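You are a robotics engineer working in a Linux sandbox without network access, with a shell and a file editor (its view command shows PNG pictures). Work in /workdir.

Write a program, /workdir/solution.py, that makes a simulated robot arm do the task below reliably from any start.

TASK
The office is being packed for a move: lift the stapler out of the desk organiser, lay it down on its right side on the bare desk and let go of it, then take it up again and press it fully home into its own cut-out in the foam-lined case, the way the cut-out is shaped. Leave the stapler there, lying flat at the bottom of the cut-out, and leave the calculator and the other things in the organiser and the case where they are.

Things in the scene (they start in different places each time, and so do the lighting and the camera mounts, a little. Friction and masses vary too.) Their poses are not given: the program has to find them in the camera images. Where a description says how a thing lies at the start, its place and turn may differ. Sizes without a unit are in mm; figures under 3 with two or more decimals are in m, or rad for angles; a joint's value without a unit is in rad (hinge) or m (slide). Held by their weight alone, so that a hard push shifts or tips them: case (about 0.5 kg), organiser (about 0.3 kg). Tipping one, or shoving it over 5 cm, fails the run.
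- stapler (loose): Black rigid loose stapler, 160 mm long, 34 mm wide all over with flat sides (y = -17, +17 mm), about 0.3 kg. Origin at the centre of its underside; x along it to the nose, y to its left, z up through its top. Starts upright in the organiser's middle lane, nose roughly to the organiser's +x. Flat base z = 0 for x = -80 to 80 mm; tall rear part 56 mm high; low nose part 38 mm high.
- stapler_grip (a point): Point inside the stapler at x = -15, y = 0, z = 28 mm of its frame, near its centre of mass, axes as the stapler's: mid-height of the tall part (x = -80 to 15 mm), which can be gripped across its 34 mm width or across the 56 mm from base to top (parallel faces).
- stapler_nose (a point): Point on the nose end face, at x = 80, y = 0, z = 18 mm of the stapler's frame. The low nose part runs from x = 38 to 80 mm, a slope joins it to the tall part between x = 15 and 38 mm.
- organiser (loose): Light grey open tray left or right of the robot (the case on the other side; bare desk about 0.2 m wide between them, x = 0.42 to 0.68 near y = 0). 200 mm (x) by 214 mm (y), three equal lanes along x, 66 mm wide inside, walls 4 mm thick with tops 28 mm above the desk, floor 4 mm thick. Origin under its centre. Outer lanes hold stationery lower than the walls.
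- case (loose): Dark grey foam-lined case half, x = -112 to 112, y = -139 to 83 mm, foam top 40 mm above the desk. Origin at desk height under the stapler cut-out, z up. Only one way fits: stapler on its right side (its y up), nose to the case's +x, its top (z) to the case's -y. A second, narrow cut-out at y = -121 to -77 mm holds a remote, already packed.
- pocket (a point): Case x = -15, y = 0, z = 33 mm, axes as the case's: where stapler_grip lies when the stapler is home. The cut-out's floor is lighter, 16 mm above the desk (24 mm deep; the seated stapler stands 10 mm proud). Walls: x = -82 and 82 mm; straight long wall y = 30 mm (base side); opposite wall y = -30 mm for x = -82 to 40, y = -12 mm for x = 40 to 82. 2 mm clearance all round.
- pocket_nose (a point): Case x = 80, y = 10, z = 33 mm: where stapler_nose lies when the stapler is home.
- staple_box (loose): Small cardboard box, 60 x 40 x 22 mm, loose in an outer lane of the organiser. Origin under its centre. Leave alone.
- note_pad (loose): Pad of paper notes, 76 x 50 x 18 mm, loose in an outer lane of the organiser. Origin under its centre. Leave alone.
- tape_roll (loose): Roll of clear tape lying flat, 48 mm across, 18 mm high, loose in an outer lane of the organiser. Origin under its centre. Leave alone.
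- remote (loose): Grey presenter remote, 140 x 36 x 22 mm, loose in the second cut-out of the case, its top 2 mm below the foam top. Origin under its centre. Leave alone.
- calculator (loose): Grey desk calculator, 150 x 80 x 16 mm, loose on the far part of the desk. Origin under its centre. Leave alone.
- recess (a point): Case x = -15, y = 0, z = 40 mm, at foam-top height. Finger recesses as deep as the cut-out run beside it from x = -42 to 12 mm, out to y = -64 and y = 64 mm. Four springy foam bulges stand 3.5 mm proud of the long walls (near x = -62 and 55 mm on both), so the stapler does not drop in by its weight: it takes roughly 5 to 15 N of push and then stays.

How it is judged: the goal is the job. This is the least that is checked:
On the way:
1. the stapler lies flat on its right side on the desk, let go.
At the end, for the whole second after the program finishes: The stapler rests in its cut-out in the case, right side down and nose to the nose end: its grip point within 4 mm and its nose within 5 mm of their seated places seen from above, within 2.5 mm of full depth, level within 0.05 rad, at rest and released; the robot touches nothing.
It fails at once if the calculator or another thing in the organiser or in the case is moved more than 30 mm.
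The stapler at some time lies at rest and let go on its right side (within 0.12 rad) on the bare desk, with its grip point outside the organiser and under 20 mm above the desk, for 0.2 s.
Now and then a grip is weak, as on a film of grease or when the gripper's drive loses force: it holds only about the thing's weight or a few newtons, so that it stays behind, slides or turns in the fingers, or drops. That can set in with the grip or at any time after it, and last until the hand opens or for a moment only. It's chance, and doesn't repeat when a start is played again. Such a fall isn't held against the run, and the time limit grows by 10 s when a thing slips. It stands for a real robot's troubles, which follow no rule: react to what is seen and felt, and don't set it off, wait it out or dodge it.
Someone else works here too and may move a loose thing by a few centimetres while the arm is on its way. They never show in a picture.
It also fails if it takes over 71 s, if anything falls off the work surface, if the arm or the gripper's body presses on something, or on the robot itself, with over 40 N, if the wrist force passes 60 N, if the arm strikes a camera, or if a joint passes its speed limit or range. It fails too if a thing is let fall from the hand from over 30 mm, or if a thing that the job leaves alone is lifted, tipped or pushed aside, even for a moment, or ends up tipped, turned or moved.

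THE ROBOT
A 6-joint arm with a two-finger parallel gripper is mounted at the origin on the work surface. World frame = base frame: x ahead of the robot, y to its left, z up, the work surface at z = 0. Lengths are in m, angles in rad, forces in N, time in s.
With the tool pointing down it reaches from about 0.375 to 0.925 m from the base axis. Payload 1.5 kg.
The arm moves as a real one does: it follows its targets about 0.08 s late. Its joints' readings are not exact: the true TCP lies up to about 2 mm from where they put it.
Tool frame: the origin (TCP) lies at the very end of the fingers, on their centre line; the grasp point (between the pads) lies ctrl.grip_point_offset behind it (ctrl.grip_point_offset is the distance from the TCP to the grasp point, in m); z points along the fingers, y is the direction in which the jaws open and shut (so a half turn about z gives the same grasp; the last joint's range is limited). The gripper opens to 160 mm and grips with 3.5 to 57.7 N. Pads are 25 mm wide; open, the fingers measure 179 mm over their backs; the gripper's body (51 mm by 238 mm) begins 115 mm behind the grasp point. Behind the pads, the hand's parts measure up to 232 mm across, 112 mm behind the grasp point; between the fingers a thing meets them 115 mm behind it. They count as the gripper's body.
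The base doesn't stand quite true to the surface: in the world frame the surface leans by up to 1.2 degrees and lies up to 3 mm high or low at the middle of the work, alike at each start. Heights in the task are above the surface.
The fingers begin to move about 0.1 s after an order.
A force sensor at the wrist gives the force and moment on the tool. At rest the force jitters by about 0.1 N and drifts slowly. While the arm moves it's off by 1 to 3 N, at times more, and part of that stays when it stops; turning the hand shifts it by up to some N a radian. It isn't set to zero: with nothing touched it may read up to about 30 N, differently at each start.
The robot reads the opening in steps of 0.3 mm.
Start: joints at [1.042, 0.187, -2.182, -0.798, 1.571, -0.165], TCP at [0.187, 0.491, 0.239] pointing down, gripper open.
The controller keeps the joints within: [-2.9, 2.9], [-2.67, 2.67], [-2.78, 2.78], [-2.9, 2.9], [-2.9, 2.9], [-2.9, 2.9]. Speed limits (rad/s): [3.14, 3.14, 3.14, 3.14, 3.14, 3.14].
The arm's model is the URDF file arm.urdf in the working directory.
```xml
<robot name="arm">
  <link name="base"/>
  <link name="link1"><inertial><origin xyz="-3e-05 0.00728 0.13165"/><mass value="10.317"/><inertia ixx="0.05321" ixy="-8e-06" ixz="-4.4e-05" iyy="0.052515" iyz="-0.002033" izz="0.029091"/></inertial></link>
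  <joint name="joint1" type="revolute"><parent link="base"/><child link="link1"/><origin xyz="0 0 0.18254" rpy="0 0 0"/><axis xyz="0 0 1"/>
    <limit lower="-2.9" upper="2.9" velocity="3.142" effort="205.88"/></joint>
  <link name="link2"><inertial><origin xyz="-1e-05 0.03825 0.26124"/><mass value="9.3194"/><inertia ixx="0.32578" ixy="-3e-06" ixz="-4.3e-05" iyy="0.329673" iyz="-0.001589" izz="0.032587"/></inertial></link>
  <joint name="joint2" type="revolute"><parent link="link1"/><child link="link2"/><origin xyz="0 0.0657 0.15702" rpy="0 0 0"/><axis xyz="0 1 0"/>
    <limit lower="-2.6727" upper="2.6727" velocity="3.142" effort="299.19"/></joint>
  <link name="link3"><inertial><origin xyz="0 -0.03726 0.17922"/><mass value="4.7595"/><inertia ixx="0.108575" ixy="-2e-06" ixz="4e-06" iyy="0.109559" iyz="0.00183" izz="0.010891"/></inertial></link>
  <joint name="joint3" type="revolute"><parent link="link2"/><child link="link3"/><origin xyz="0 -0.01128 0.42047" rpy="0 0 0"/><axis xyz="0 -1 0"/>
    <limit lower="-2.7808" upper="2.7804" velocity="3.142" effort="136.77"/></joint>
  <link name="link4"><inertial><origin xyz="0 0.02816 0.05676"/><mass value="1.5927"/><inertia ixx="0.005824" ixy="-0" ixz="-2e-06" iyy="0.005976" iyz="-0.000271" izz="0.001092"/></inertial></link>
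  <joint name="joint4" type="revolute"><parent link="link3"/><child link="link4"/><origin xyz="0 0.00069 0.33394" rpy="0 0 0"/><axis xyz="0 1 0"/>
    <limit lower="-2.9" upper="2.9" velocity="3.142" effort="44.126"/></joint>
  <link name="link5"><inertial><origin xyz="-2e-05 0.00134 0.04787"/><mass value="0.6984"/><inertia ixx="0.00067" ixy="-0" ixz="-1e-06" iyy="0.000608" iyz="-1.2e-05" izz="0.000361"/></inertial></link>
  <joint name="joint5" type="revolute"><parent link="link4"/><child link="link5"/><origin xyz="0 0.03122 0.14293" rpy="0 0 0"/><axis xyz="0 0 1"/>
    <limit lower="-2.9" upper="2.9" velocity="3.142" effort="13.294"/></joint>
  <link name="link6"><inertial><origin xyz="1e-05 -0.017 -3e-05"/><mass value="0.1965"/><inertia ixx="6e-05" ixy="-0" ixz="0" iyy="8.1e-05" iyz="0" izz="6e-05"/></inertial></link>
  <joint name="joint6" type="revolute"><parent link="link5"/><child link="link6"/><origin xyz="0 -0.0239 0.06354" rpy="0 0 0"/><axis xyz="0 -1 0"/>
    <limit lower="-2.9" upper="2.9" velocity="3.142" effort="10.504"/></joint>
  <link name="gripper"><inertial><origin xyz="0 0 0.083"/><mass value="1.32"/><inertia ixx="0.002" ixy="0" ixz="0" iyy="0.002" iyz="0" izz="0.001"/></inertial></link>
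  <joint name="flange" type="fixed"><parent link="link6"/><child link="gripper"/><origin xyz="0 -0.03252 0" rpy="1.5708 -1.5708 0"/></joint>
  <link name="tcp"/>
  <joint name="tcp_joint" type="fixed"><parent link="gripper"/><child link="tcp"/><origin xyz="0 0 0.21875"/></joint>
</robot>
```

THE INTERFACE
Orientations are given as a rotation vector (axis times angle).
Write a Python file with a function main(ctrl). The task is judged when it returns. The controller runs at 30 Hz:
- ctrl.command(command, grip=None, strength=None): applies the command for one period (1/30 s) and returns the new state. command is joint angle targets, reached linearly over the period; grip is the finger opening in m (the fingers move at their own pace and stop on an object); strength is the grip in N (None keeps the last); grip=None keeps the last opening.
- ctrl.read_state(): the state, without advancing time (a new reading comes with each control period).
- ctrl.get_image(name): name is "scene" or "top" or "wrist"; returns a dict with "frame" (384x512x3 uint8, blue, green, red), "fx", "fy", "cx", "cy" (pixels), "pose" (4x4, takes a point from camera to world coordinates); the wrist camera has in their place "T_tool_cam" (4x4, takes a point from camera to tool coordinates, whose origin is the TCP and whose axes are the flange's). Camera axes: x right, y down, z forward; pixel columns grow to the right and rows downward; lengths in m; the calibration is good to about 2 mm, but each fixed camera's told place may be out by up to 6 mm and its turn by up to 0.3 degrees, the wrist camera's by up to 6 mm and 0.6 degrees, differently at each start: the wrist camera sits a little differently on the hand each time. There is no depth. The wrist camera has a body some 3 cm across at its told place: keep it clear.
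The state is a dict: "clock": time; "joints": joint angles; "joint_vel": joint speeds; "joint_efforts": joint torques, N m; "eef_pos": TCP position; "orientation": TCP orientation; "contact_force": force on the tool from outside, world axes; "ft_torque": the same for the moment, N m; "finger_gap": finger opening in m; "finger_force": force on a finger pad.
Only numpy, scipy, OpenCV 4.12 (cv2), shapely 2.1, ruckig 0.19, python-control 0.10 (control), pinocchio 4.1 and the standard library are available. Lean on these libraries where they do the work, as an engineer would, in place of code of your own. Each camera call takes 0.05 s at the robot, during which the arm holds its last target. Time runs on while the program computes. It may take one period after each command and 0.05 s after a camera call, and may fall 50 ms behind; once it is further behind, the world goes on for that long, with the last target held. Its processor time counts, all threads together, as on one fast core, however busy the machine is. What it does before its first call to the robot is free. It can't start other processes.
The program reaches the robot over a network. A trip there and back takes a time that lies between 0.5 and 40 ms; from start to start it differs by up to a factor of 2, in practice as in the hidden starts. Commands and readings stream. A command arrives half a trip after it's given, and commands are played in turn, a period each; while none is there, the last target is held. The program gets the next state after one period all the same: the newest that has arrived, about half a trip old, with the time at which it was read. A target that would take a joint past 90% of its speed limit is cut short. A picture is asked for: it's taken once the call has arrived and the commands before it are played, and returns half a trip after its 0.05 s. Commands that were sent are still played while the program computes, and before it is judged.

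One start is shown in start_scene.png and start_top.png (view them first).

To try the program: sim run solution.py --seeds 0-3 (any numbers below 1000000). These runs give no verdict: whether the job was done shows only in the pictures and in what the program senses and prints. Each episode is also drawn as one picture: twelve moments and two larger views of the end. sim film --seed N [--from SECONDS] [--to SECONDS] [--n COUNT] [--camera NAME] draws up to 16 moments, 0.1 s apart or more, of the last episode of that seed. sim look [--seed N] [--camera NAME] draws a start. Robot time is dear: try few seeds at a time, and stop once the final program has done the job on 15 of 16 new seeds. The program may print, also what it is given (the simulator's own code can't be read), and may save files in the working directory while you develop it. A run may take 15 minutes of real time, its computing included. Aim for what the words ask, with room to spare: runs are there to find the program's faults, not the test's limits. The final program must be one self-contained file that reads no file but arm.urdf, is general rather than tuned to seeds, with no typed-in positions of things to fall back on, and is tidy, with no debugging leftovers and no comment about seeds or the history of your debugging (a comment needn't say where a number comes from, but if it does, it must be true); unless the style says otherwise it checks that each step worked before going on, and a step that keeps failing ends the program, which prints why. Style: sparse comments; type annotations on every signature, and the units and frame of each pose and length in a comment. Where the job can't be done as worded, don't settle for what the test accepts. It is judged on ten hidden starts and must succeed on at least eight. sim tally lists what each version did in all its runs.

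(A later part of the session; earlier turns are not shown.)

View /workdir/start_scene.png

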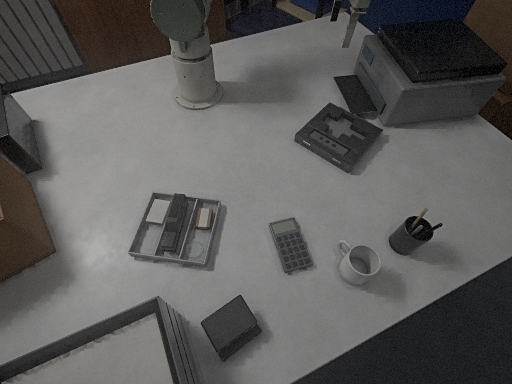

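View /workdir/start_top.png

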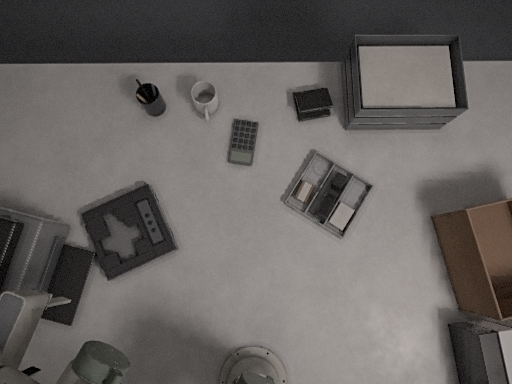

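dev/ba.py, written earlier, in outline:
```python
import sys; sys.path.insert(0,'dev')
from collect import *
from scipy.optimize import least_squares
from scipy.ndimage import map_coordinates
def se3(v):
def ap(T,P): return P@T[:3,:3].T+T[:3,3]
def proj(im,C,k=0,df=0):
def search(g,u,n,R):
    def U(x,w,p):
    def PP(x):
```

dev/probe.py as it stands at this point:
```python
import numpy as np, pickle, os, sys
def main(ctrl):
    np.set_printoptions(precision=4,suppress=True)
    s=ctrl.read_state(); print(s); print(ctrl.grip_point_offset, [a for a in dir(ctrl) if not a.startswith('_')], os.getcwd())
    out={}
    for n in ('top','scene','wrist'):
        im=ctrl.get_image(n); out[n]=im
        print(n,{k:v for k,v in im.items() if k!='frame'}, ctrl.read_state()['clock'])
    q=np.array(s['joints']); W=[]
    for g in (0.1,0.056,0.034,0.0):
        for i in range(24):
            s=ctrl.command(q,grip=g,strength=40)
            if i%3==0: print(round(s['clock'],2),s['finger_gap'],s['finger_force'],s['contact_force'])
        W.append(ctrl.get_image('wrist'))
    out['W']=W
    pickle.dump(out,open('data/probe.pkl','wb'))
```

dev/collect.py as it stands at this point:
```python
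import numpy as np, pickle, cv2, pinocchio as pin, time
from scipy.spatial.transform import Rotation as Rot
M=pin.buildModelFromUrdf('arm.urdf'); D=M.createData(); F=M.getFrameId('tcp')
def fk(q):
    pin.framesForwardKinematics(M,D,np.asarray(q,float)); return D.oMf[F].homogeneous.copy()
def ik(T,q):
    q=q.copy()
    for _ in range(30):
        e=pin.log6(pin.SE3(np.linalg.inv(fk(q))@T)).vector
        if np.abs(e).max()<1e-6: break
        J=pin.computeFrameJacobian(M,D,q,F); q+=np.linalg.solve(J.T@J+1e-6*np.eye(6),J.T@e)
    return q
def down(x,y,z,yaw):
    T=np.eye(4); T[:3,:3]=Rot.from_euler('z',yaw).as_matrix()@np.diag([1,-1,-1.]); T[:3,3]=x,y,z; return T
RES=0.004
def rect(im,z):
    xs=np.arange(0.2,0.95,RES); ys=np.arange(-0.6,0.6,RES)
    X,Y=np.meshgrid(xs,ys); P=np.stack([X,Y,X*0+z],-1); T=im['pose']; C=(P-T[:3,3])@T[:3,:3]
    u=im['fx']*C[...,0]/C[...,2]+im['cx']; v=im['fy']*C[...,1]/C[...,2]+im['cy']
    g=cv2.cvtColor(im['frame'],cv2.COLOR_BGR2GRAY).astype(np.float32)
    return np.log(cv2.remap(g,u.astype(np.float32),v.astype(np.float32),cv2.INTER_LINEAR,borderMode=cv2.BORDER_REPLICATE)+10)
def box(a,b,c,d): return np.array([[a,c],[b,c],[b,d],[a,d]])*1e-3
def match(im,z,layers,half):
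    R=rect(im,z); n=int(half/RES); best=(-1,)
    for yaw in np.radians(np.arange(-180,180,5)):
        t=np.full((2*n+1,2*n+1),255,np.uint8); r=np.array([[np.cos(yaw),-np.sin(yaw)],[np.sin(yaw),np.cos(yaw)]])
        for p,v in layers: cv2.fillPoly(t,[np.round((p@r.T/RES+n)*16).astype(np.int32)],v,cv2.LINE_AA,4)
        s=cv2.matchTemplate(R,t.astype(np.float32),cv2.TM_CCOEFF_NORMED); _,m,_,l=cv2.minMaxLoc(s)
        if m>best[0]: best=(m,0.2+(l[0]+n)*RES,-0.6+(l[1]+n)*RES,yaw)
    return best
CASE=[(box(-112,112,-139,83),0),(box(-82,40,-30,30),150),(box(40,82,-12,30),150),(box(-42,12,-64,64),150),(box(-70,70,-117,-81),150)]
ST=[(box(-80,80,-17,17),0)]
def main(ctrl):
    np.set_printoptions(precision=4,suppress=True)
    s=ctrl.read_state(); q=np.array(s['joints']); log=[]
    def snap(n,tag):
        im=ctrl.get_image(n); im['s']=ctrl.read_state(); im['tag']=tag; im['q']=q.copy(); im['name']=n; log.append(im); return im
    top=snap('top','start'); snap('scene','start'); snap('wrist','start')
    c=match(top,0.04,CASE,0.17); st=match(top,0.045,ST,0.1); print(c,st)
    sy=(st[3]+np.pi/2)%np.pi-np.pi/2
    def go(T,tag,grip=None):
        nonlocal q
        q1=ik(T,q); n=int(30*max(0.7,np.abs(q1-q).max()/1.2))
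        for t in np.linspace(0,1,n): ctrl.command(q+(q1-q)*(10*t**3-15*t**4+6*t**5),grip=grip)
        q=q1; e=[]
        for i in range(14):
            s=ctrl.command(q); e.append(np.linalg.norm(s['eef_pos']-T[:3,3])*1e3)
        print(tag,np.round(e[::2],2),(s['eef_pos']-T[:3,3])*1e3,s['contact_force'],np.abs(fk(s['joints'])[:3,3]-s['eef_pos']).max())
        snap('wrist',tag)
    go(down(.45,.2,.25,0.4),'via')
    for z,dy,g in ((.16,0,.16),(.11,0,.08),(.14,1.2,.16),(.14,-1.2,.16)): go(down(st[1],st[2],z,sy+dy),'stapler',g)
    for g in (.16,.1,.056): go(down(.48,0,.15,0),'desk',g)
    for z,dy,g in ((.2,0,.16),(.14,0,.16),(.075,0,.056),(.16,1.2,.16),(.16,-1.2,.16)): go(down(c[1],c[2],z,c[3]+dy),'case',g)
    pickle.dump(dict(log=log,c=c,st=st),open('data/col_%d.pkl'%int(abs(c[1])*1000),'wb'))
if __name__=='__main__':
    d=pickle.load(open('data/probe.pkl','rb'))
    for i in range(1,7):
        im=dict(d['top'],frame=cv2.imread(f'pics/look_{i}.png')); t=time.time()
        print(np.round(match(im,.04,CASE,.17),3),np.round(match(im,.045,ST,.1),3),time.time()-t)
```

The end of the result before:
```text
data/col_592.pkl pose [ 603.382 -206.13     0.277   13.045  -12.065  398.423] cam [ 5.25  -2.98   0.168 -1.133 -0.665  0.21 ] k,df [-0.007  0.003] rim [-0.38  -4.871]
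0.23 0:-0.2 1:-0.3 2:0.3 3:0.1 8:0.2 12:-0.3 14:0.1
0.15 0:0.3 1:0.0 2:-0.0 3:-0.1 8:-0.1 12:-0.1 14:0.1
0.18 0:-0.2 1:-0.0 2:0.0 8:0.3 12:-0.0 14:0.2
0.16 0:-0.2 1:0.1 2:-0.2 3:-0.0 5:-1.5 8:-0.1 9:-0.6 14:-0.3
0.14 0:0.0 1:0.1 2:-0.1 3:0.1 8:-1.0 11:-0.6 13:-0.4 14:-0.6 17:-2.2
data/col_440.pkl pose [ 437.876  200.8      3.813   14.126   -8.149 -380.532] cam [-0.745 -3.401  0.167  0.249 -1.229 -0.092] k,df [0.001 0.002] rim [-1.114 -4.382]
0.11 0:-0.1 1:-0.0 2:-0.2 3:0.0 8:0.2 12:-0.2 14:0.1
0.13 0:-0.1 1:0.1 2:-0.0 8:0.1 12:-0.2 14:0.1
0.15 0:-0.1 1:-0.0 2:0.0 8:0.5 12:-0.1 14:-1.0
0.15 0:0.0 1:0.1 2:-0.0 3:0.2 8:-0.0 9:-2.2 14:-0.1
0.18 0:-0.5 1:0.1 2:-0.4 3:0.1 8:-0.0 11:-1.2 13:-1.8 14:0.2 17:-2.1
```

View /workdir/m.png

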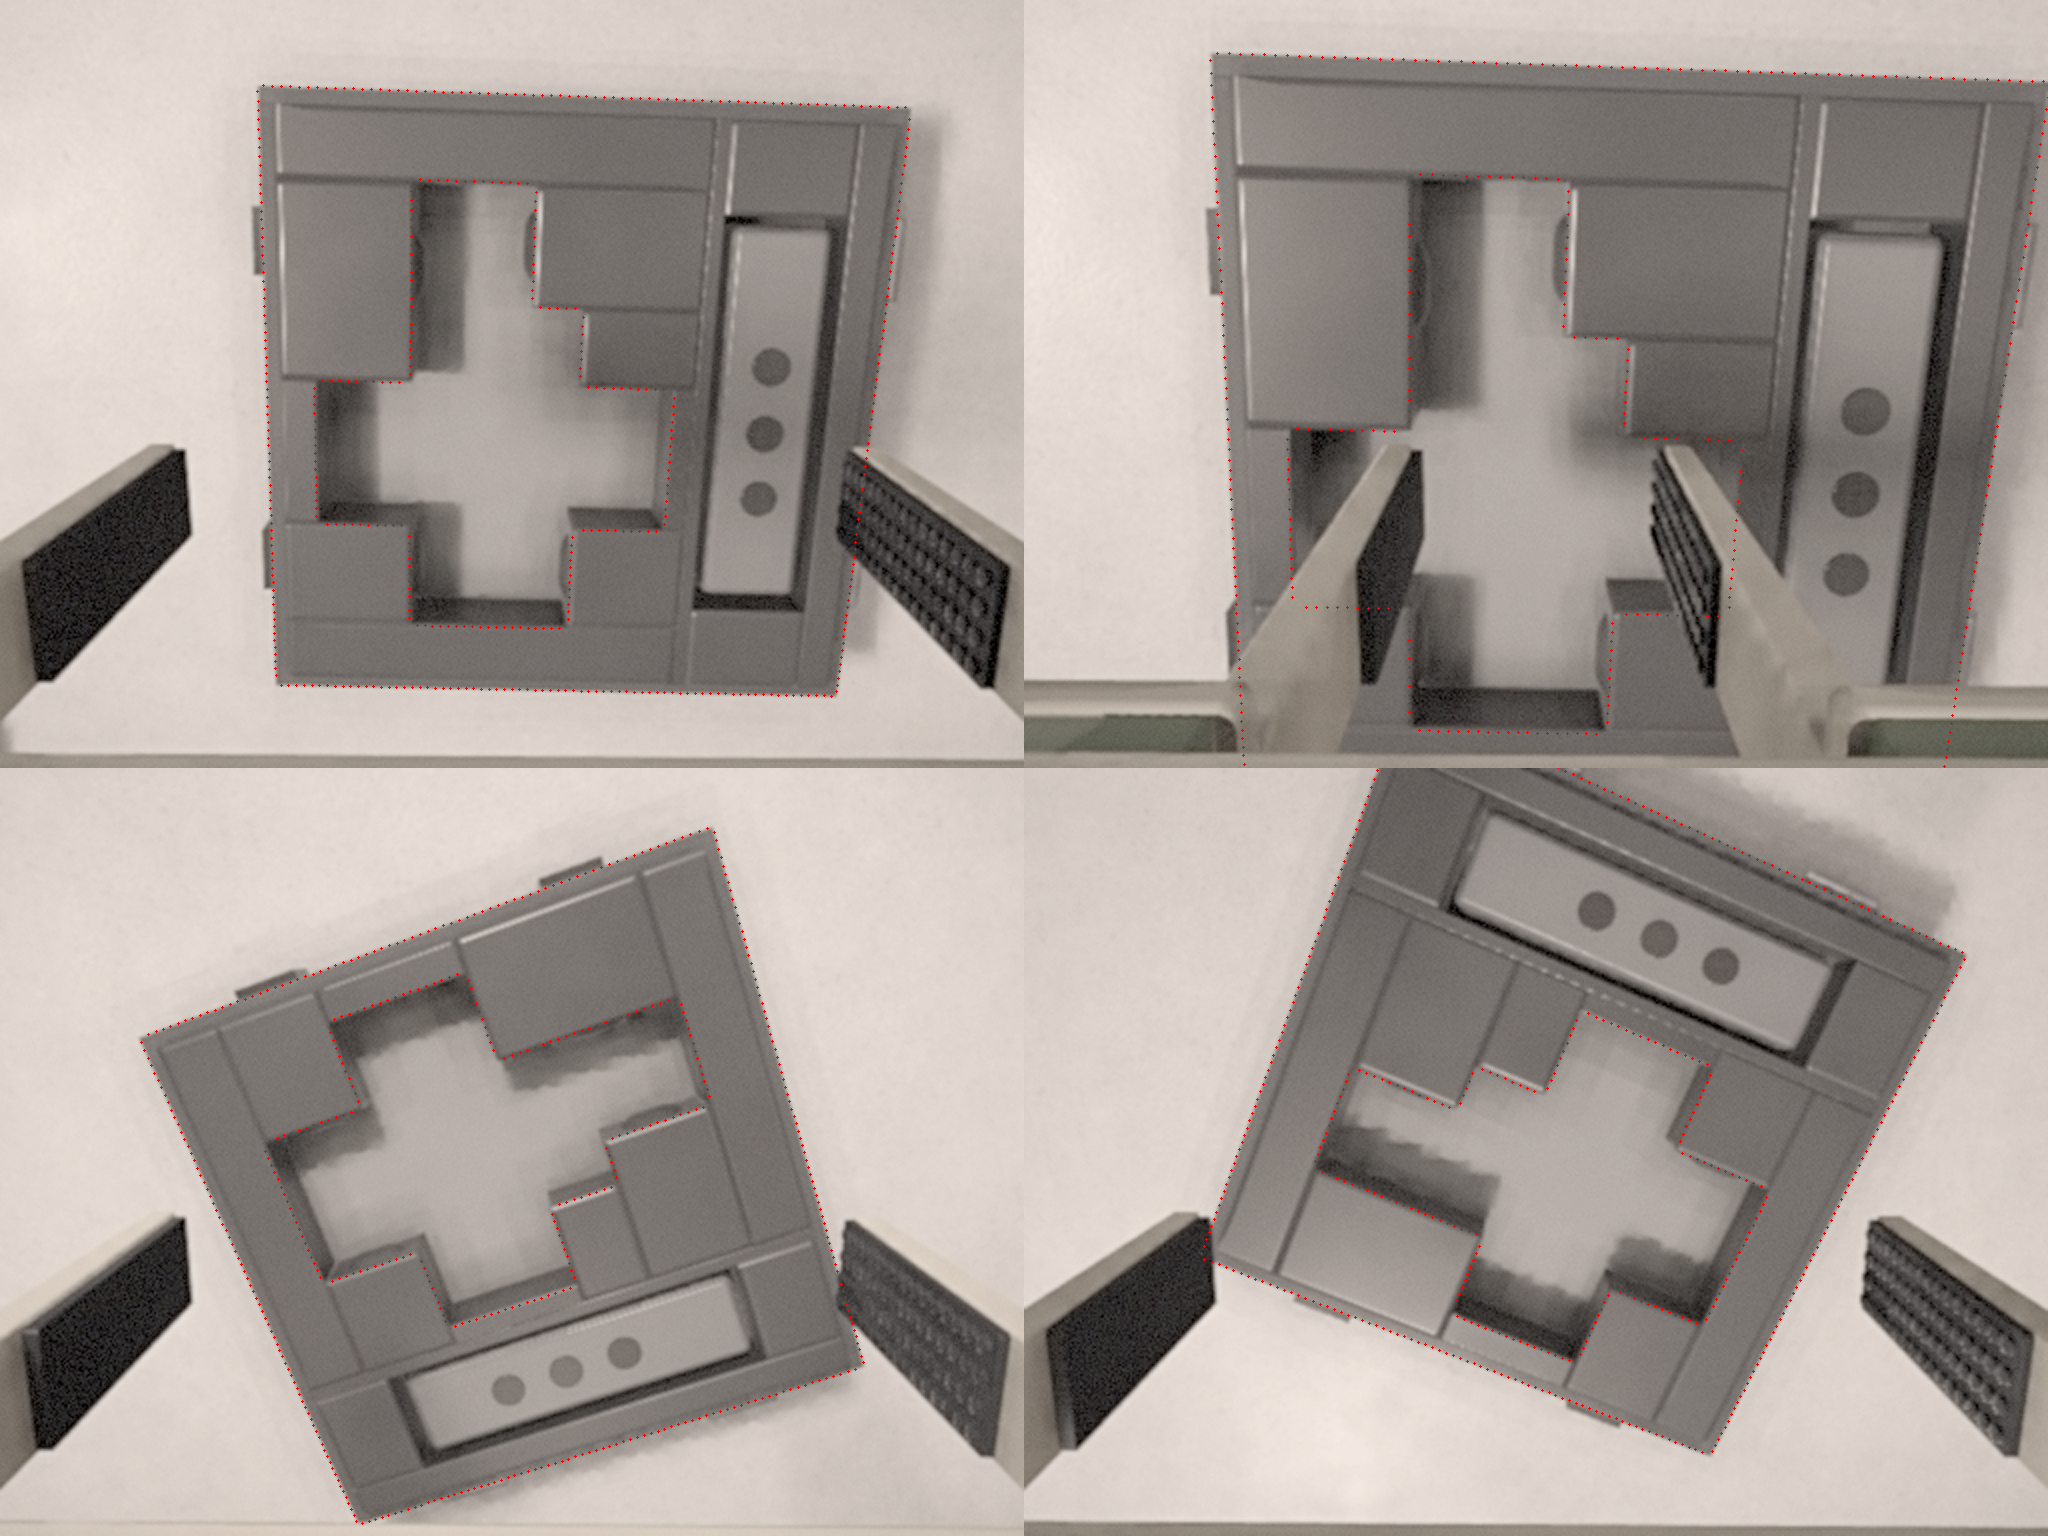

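```bash
cd /workdir; cat > dev/pads.py <<'E'
import sys; sys.path.insert(0,'dev'); A=sys.argv; sys.argv=A[:1]
from ba import *
CAM={'col_592':[5.25,-2.98,0.168,-1.133,-0.665,0.21],'col_440':[-0.745,-3.401,0.167,0.249,-1.229,-0.092]}
rows=[]
for f,c in CAM.items():
    d=pickle.load(open(f'data/{f}.pkl','rb')); W=[i for i in d['log'] if i['tag']=='desk']; row=[]
    for w in (W[0],W[1]):
      T=np.linalg.inv(w['T_tool_cam']@se3(np.array(c)*1e-3)); g=w['s']['finger_gap']/2
      for sg in (-1,1):
        u=proj(w,ap(T,np.array([[x,sg*g,z] for x in (-.0125,.0125) for z in np.arange(0,-.061,-.01)])))
        x0=int(np.clip(u[:,0].mean()-55,0,402)); y0=212
        im=cv2.resize(w['frame'][y0:y0+150,x0:x0+110],None,fx=4.5,fy=4.5,interpolation=cv2.INTER_CUBIC); im=np.clip(330*(im/255)**.6,0,255).astype(np.uint8)
        for p in u: cv2.circle(im,np.round((p-[x0,y0]+.5)*4.5-.5).astype(int),2,(0,0,255),-1)
        row.append(im)
    rows.append(np.hstack(row))
cv2.imwrite('m.png',np.vstack(rows))
E
python3 dev/pads.py; python3 - <<'E'
import cv2,pickle,numpy as np
d=pickle.load(open('/workdir/data/col_440.pkl','rb'))
W=[i['frame'] for i in d['log'] if i['name']=='wrist']
cv2.imwrite('/workdir/m2.png',cv2.resize(np.hstack([W[0],W[2],W[3]]),None,fx=1.3,fy=1.3))
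E
```

View /workdir/m.png

View /workdir/m2.png

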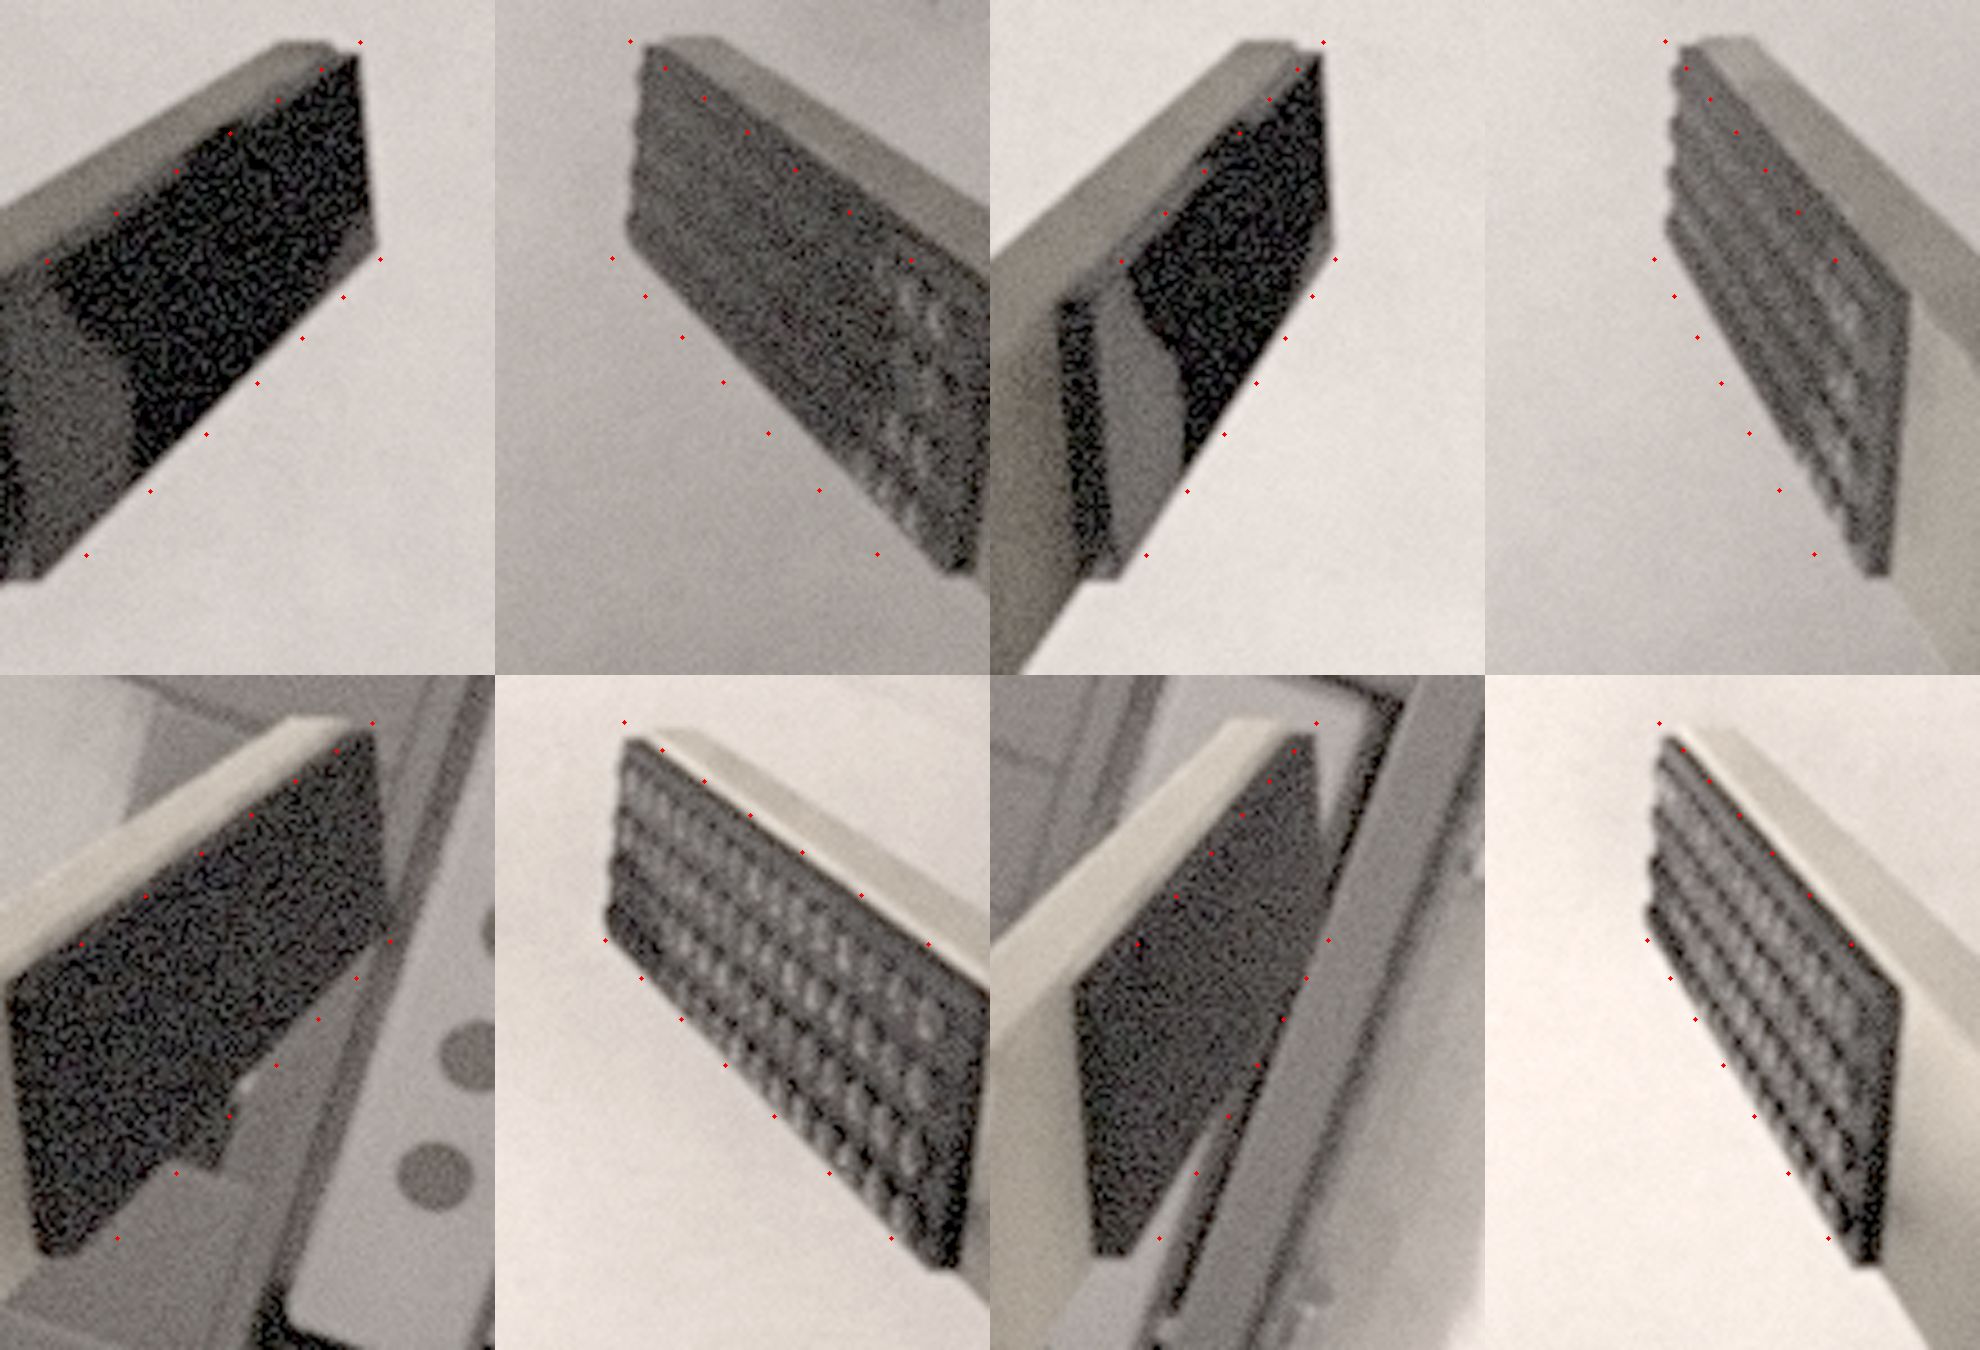

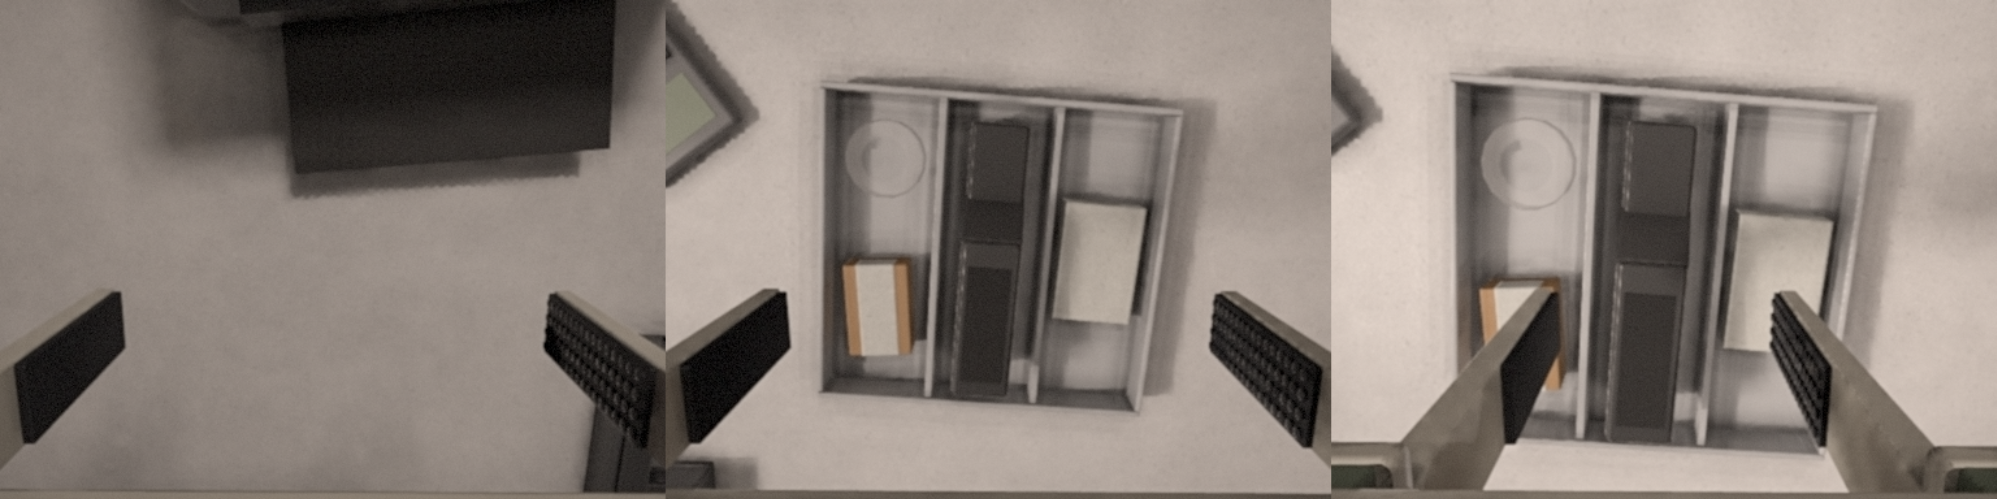

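```bash
cd /workdir; for s in $(seq 7 24); do sim look --seed $s --camera top; done | tail -1
cat > dev/vision.py <<'E'
"""Moves the stapler from the organiser, by way of the desk, into its cut-out in the case.

Lengths are in m and angles in rad unless marked. A pose is a 4x4 matrix that takes points from
the thing's own frame to the world frame, unless another frame is named.
"""
from __future__ import annotations

from dataclasses import dataclass
from typing import Any, Callable, Sequence

import cv2
import numpy as np
import pinocchio as pin
from ruckig import InputParameter, Ruckig, Trajectory
from scipy.interpolate import CubicSpline
from scipy.ndimage import map_coordinates
from scipy.optimize import least_squares
from scipy.spatial.transform import Rotation

Array = np.ndarray
MM = 1e-3
DEG = np.pi / 180
PERIOD = 1 / 30  # s
X, Y, Z = np.eye(3)


def shift(x: float = 0.0, y: float = 0.0, z: float = 0.0) -> Array:
    pose = np.eye(4)
    pose[:3, 3] = x, y, z
    return pose


def turn(rotvec: Array) -> Array:
    pose = np.eye(4)
    pose[:3, :3] = pin.exp3(np.asarray(rotvec, float))
    return pose


def inv(pose: Array) -> Array:
    return np.linalg.inv(pose)


def apply(pose: Array, points: Array) -> Array:
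    return points @ pose[:3, :3].T + pose[:3, 3]


def unit(vectors: Array) -> Array:
    return vectors / (np.linalg.norm(vectors, axis=-1, keepdims=True) + 1e-12)


def heading(pose: Array) -> float:
    return float(np.arctan2(pose[1, 0], pose[0, 0]))


def levelled(pose: Array) -> Array:
    """The frame with the pose's origin and heading, and z straight up."""
    return shift(*pose[:3, 3]) @ turn(Z * heading(pose))


def box(x0: float, x1: float, y0: float, y1: float) -> Array:
    """Anticlockwise corners in m of a rectangle given in mm."""
    return np.array([[x0, y0], [x1, y0], [x1, y1], [x0, y1]]) * MM


def at_height(corners: Array, z: float) -> Array:
    return np.column_stack([corners, np.full(len(corners), z)])


# Edge models. Each row holds a point (m, the thing's frame), the edge's direction, the direction
# to its lighter side, the normals of its two faces, and its radius of rounding (m). An edge
# counts when just one of its faces is turned to the camera.

def edge(a: Array, b: Array, light: Array, faces: Sequence[Array], radius: float = 0.0,
         spacing: float = 4 * MM) -> Array:
    length = np.linalg.norm(b - a)
    steps = np.linspace(0, 1, max(int(length / spacing), 3) + 1)[1:-1]
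    rest = np.concatenate([unit(b - a), unit(light), *faces, [radius]])
    return np.column_stack([a + steps[:, None] * (b - a), np.tile(rest, (len(steps), 1))])


def prism(section: Array, depth: Array, radius: float, spacing: float) -> Array:
    """Outline of a dark prism; its section runs anticlockwise about the vector depth."""
    axis, rows = unit(depth), []
    ends = np.roll(section, -1, axis=0)
    sides = unit(np.cross(ends - section, axis))
    for a, b, side, previous in zip(section, ends, sides, np.roll(sides, 1, axis=0)):
        rows += [edge(a, b, side - axis, (side, -axis), radius, spacing),
                 edge(a + depth, b + depth, side + axis, (side, axis), radius, spacing),
                 edge(a, a + depth, side + previous, (side, previous), radius, spacing)]
    return np.vstack(rows)


def patch(corners: Array, z: float, spacing: float) -> Array:
    """Border of a flat area at height z that is darker than what surrounds it."""
    points = at_height(corners, z)
    return np.vstack([edge(a, b, np.cross(b - a, Z), (Z, -Z), 0.0, spacing)
                      for a, b in zip(points, np.roll(points, -1, axis=0))])


def pad_edges(gap: float, p=None) -> Array:
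    """Edges of the two black finger pads, tool frame."""
    p = PADS if p is None else p
    half, tip, root = p[:3]
    rows = []
    for side, (face, rear, back) in ((-1, p[3:6]), (1, p[6:9])):
        face, rear, back = (side * (gap / 2 + d) for d in (face, rear, back))
        for a, b, light in (((-half, face, tip), (half, face, tip), -side * Y),
                            ((-half, rear, tip), (-half, rear, root), -X),
                            ((half, back, tip), (half, back, root), X),
                            ((-half, back, root), (half, back, root), side * Y)):
            rows.append(edge(np.array(a), np.array(b), light, (-Z, Z), 0.0, 2 * MM))
    return np.vstack(rows)


PADS = np.array([11, 0, -63, 0, 0, 2, 0.5, 1, 2]) * MM
PROFILE = np.array([[-80, 0], [-80, 56], [15, 56], [38, 38], [80, 38], [80, 0]]) * MM  # x, z
STAPLER_SIDE = np.insert(PROFILE, 1, -17 * MM, axis=1)
STAPLER_CORNERS = np.vstack([STAPLER_SIDE, STAPLER_SIDE + 34 * MM * Y])
STAPLER = np.vstack([prism(STAPLER_SIDE, 34 * MM * Y, 2 * MM, 4 * MM),
                     patch(box(-72, 0, -12, 12), 56 * MM, 4 * MM)])
CASE_PLAN = box(-112, 112, -139, 83)
CASE = prism(at_height(CASE_PLAN, 0.0), 35 * MM * Z, 0.0, 5 * MM)
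ORGANISER_PLAN = box(-100, 100, -107, 107)
LANES = [box(-96, 96, y - 33, y + 33) for y in (-70, 0, 70)]
ORGANISER = np.vstack([patch(lane, 28 * MM, 8 * MM) for lane in LANES])


@dataclass
class Fit:
    pose: Array
    support: float  # share of the edge points in view that lie on an edge in the picture


class View:
    """A picture, with the camera's pose and the parts of it that the hand hides."""

    def __init__(self, shot: dict[str, Any], camera: Array) -> None:
        self.gray = shot["frame"].mean(axis=2, dtype=np.float32)
        self.log = np.log(self.gray + 15)
        self.smooth = cv2.GaussianBlur(self.gray, (0, 0), 0.8)
        self.focal = np.array([shot["fx"], shot["fy"]])
        self.centre = np.array([shot["cx"], shot["cy"]])
        self.camera = camera
        self.clear = np.zeros(self.gray.shape, np.uint8)
        self.clear[4:-4, 4:-4] = 1

    def pixels(self, points: Array) -> Array:
        local = apply(inv(self.camera), points)
        return local[..., :2] / np.maximum(local[..., 2:], 0.01) * self.focal + self.centre

    def index(self, pixels: Array) -> Array:
        rows, columns = self.gray.shape
        nearest = (pixels + 0.5).astype(np.int32)
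        return nearest[..., 1].clip(0, rows - 1) * columns + nearest[..., 0].clip(0, columns - 1)

    def hide(self, points: Array, margin: int = 4) -> None:
        hull = cv2.convexHull(self.pixels(points).round().astype(np.int32))
        cv2.fillConvexPoly(self.clear, hull, 0)
        cv2.polylines(self.clear, [hull], True, 0, 2 * margin)

    def hide_hand(self, tool: Array, gap: float) -> None:
        inner = gap / 2 / MM
        for side in (-1, 1):
            tip = at_height(box(-12, 12, side * inner, side * (inner + 9)), 0.0)
            root = at_height(box(-14, 14, side * inner, side * (inner + 14)), -125 * MM)
            self.hide(apply(tool, np.vstack([tip, root])))
            self.hide(apply(tool, at_height(box(-24, 24, side * inner, side * 120), -123 * MM)))
        self.hide(apply(tool, at_height(box(-20, 20, -120, 120), -126 * MM)))

    def outline(self, model: Array, pose: Array) -> tuple[Array, Array]:
        """The edge points that count (world), and unit pixel directions to their lighter side."""
        rays = model[:, :3] - (inv(pose) @ self.camera)[:3, 3]
        keep = (rays * model[:, 9:12]).sum(1) * (rays * model[:, 12:15]).sum(1) < 0
        points, along, light, one, other, radius = np.split(model[keep], [3, 6, 9, 12, 15], axis=1)
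        across = unit(np.cross(along, rays[keep]))
        across *= np.sign((across * light).sum(1, keepdims=True))
        inset = (one + other) / np.maximum(1 + (one * other).sum(1, keepdims=True), 0.1)
        points = points + radius * (across - inset)
        here, ahead, aside = (self.pixels(apply(pose, points + d * MM)) for d in (0, along, across))
        normals = unit((ahead - here)[:, ::-1] * [1, -1])
        normals *= np.sign((normals * (aside - here)).sum(1, keepdims=True))
        return apply(pose, points), normals

    def search(self, model: Array, pose: Array, frame: Array, spans: Sequence[float],
               angle: float, step: float) -> tuple[Array, float]:
        """Best pose and its score on a grid: shifts along frame's x and y, turns about its z."""
        distance = np.linalg.norm(frame[:3, 3] - self.camera[:3, 3])
        blur = max(0.6 * step * self.focal[0] / distance, 1.0)
        soft = cv2.GaussianBlur(self.log, (0, 0), blur)
        du, dv = ((cv2.Sobel(soft, cv2.CV_32F, *d) * (blur / 0.5) * self.clear).ravel()
                  for d in ((1, 0), (0, 1)))
        grid = np.stack(np.meshgrid(*(symmetric(s, step) for s in spans)), -1).reshape(-1, 2)
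        moves = grid @ frame[:3, :2].T
        local_moves = (moves @ self.camera[:3, :3]).astype(np.float32)[:, None]
        focal, centre = self.focal.astype(np.float32), self.centre.astype(np.float32)
        best = (pose, -np.inf)
        for a in symmetric(angle, step / 0.07):
            turned = frame @ turn(Z * a) @ inv(frame) @ pose
            points, normals = self.outline(model, turned)
            stride = 2 if step > 3 * MM else 1
            local = apply(inv(self.camera), points[::stride]).astype(np.float32) + local_moves
            normals = normals[::stride].astype(np.float32)
            at = self.index(local[..., :2] / local[..., 2:] * focal + centre)
            scores = np.tanh(du[at] * normals[:, 0] + dv[at] * normals[:, 1]).mean(1)
            if scores.max() > best[1]:
                best = (shift(*moves[scores.argmax()]) @ turned, float(scores.max()))
        return best

    def snap(self, pixels: Array, normals: Array, reach: float) -> tuple[Array, Array]:
        """Offsets (pixels) along the normals to the steepest rise, and whether there is one."""
        offsets = np.arange(-reach - 1, reach + 1.1, 0.5)
        taps = (pixels[:, None, None] + offsets[:, None, None] * normals[:, None, None]
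                + np.array([[-2.0], [0.0], [2.0]]) * (normals[:, ::-1] * [1, -1])[:, None, None])
        profile = map_coordinates(self.smooth, [taps[..., 1], taps[..., 0]], order=1).mean(2)
        rise = (profile[:, 2:] ** GAM - profile[:, :-2] ** GAM)
        peak = rise[:, 1:-1].argmax(1) + 1
        rows = np.arange(len(peak))
        a, b, c = (rise[rows, peak + k] for k in (-1, 0, 1))
        found = (b >= a) & (b >= c) & (profile[rows, peak + 2] - profile[rows, peak] > 1.5)
        return offsets[peak + 1] + 0.25 * (a - c) / np.minimum(a - 2 * b + c, -1e-6), found

    def refine(self, model: Array, pose: Array, frame: Array, slack: Array,
               reaches: Sequence[float] = (5, 3, 2)) -> Fit:
        """Fits the edges; slack is the expected error of pose along and about frame's axes."""
        def motion(x: Array) -> Array:
            return frame @ shift(*x[:3] * slack[:3]) @ turn(x[3:] * slack[3:]) @ inv(frame)

        x, support = np.zeros(6), 0.0
        for reach in reaches:
            points, normals = self.outline(model, motion(x) @ pose)
            pixels = self.pixels(points)
            seen = self.clear.ravel()[self.index(pixels)] > 0
            offsets, found = self.snap(pixels, normals, reach)
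            use = seen & found
            if use.sum() < 15:
                return Fit(pose, 0.0)
            base, normals = apply(inv(motion(x)), points[use]), normals[use]
            targets = pixels[use] + offsets[use, None] * normals

            def misfit(x: Array) -> Array:
                errors = ((self.pixels(apply(motion(x), base)) - targets) * normals).sum(1)
                scale = reach / 4
                return np.append(np.sign(errors) * np.sqrt(np.log1p((errors / scale) ** 2)), x)

            result = least_squares(misfit, x, method="lm", max_nfev=70, ftol=1e-4)
            x = result.x
            support = float((np.abs(result.fun[:-6]) < 1.3).sum() / seen.sum())
        return Fit(motion(x) @ pose, support)

    def plan_view(self, height: float) -> Array:
        """Log brightness on the map's cells at the given world height."""
        pixels = self.pixels(at_height(MAP_CELLS.reshape(-1, 2), height))
        pixels = pixels.reshape(MAP_CELLS.shape).astype(np.float32)
        return cv2.remap(self.log, pixels, None, cv2.INTER_LINEAR, borderMode=cv2.BORDER_REPLICATE)


GAM = 1.0


def symmetric(span: float, step: float) -> Array:
    count = round(span / step)
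    return np.arange(-count, count + 1) * step


CELL = 4 * MM
MAP_ORIGIN = np.array([0.1, -0.64])  # world x, y of the first cell; columns run along x
MAP_CELLS = MAP_ORIGIN + CELL * np.stack(np.meshgrid(np.arange(220), np.arange(320)), -1)


def paint(canvas: Array, cells: Array, shade: int) -> None:
    cv2.fillPoly(canvas, [(cells * 16).round().astype(np.int32)], shade, cv2.LINE_AA, 4)


def match(plan: Array, layers: Sequence[tuple[Array, int]], allowed: Array) -> tuple[Array, float]:
    """Pose on the desk and score of the best match to shaded polygons on a light ground."""
    half = int(max(np.linalg.norm(corners, axis=1).max() for corners, _ in layers) / CELL)
    padded = cv2.copyMakeBorder(plan, half, half, half, half, cv2.BORDER_REPLICATE)
    best = (np.eye(4), -1.0)
    for yaw in np.arange(-180, 180, 5) * DEG:
        template = np.full((2 * half + 1,) * 2, 255, np.uint8)
        for corners, shade in layers:
            paint(template, corners @ turn(Z * yaw)[:2, :2].T / CELL + half, shade)
        scores = cv2.matchTemplate(padded, template.astype(np.float32), cv2.TM_CCOEFF_NORMED)
        _, score, _, (column, row) = cv2.minMaxLoc(scores, allowed.astype(np.uint8))
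        if score > best[1]:
            best = (shift(*MAP_CELLS[row, column]) @ turn(Z * yaw), score)
    return best


CASE_SHADES = [(CASE_PLAN, 0), (box(-82, 40, -30, 30), 150), (box(40, 82, -12, 30), 150),
               (box(-42, 12, -64, 64), 150), (box(-70, 70, -117, -81), 150)]
ORGANISER_SHADES = [(ORGANISER_PLAN, 215), (LANES[1], 140), (box(-82, 82, -20, 20), 0)]
E
cat > dev/t_top.py <<'E'
import sys; sys.path.insert(0,'dev')
from vision import *
import pickle,time
d=pickle.load(open('data/probe.pkl','rb')); out=[]
for i in [1,2,3,4,5,6]+list(range(8,26)):
    v=View(dict(d['top'],frame=cv2.imread(f'pics/look_{i}.png')),d['top']['pose']); t=time.time()
    plan=v.plan_view(.035); r=np.linalg.norm(MAP_CELLS,axis=2); ok=(r>.35)&(r<.9)
    c,sc=match(plan,CASE_SHADES,ok); ok2=ok&(MAP_CELLS[...,1]*c[1,3]<0)
    o,so=match(plan,ORGANISER_SHADES,ok2)
    _,s2=match(plan,ORGANISER_SHADES,ok2&(np.linalg.norm(MAP_CELLS-o[:2,3],axis=2)>.08))
    o2,se=v.search(ORGANISER,o,o,(.024,.024),12*DEG,2*MM)
    print(i,np.round([*c[:2,3],heading(c)/DEG,sc],2),np.round([*o[:2,3],heading(o)/DEG,so,s2,se],2),round(time.time()-t,2))
    g=cv2.GaussianBlur(v.plan_view(0.01),(0,0),1.0); m=np.hypot(cv2.Sobel(g,cv2.CV_32F,1,0),cv2.Sobel(g,cv2.CV_32F,0,1))/8
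    im=cv2.cvtColor(np.clip((np.exp(plan)-15)*1.4,0,255).astype(np.uint8),8); im[m>.035,0]=255
    for T,P in((c,CASE_PLAN),(o2,ORGANISER_PLAN)): cv2.polylines(im,[((apply(T,at_height(P,0))[:,:2]-MAP_ORIGIN)/CELL).round().astype(np.int32)],True,(0,0,255))
    out.append(im)
cv2.imwrite('m.png',np.vstack([np.hstack(out[k:k+8]) for k in (0,8,16)]))
E
python3 dev/t_top.py
```

View /workdir/m.png

```text
picture: /workdir/pics/look_25.png
1 [ 0.59 -0.2  25.    0.89] [  0.6    0.26 -35.     0.82   0.63   0.47] 0.39
2 [  0.44   0.21 -25.     0.85] [  0.56  -0.2  -25.     0.81   0.61   0.62] 0.38
3 [ 0.54 -0.36  0.    0.87] [  0.48   0.26 140.     0.75   0.72   0.47] 0.37
4 [  0.54   0.25 -25.     0.89] [  0.52  -0.24 140.     0.81   0.63   0.51] 0.37
5 [  0.39  -0.24 -10.     0.89] [  0.58   0.25 155.     0.77   0.63   0.51] 0.37
6 [  0.54   0.28 -10.     0.9 ] [ 0.46 -0.23  0.    0.8   0.63  0.45] 0.37
8 [  0.42  -0.2  -15.     0.89] [   0.46    0.28 -175.      0.79    0.56    0.57] 0.37
9 [ 0.58  0.28 10.    0.9 ] [  0.56  -0.28 175.     0.8    0.56   0.59] 0.37
10 [  0.58  -0.22 105.     0.84] [ 0.52  0.2  30.    0.77  0.61  0.45] 0.37
11 [  0.59   0.29 -20.     0.88] [   0.45   -0.34 -160.      0.84    0.65    0.59] 0.36
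12 [  0.52   0.24 -25.     0.91] [  0.39  -0.38 -20.     0.82   0.58   0.59] 0.37
13 [  0.41  -0.18 -15.     0.83] [  0.62   0.28 130.     0.75   0.69   0.55] 0.38
14 [  0.41  -0.24 -15.     0.89] [  0.54   0.31 160.     0.75   0.69   0.42] 0.37
15 [ 0.51 -0.28 15.    0.84] [ 0.8   0.   10.    0.78  0.77  0.18] 0.37
16 [   0.49    0.31 -115.      0.83] [  0.47  -0.36 -25.     0.77   0.59   0.44] 0.37
17 [  0.46  -0.39 -10.     0.67] [ 0.5   0.24 25.    0.82  0.69  0.62] 0.37
18 [  0.56   0.27 -10.     0.87] [   0.54   -0.32 -160.      0.82    0.57    0.56] 0.37
19 [  0.57  -0.33 -25.     0.89] [0.48 0.35 5.   0.76 0.7  0.58] 0.38
20 [  0.4   -0.22 -25.     0.82] [  0.54   0.26 -35.     0.78   0.76   0.55] 0.37
21 [ 0.5  -0.27  0.    0.9 ] [0.48 0.21 5.   0.82 0.67 0.61] 0.37
22 [  0.45   0.34 -20.     0.81] [ 0.57 -0.14  0.    0.79  0.62  0.54] 0.38
23 [ 0.51 -0.25 10.    0.88] [ 8.3e-01  3.5e-01 -1.5e+02  7.8e-01  7.1e-01  1.1e-01] 0.37
24 [  0.51   0.33 -20.     0.84] [  0.54  -0.3  -30.     0.76   0.68   0.43] 0.38
25 [ 0.58 -0.22  0.    0.87] [  0.48   0.17 -50.     0.76   0.72   0.51] 0.38
```

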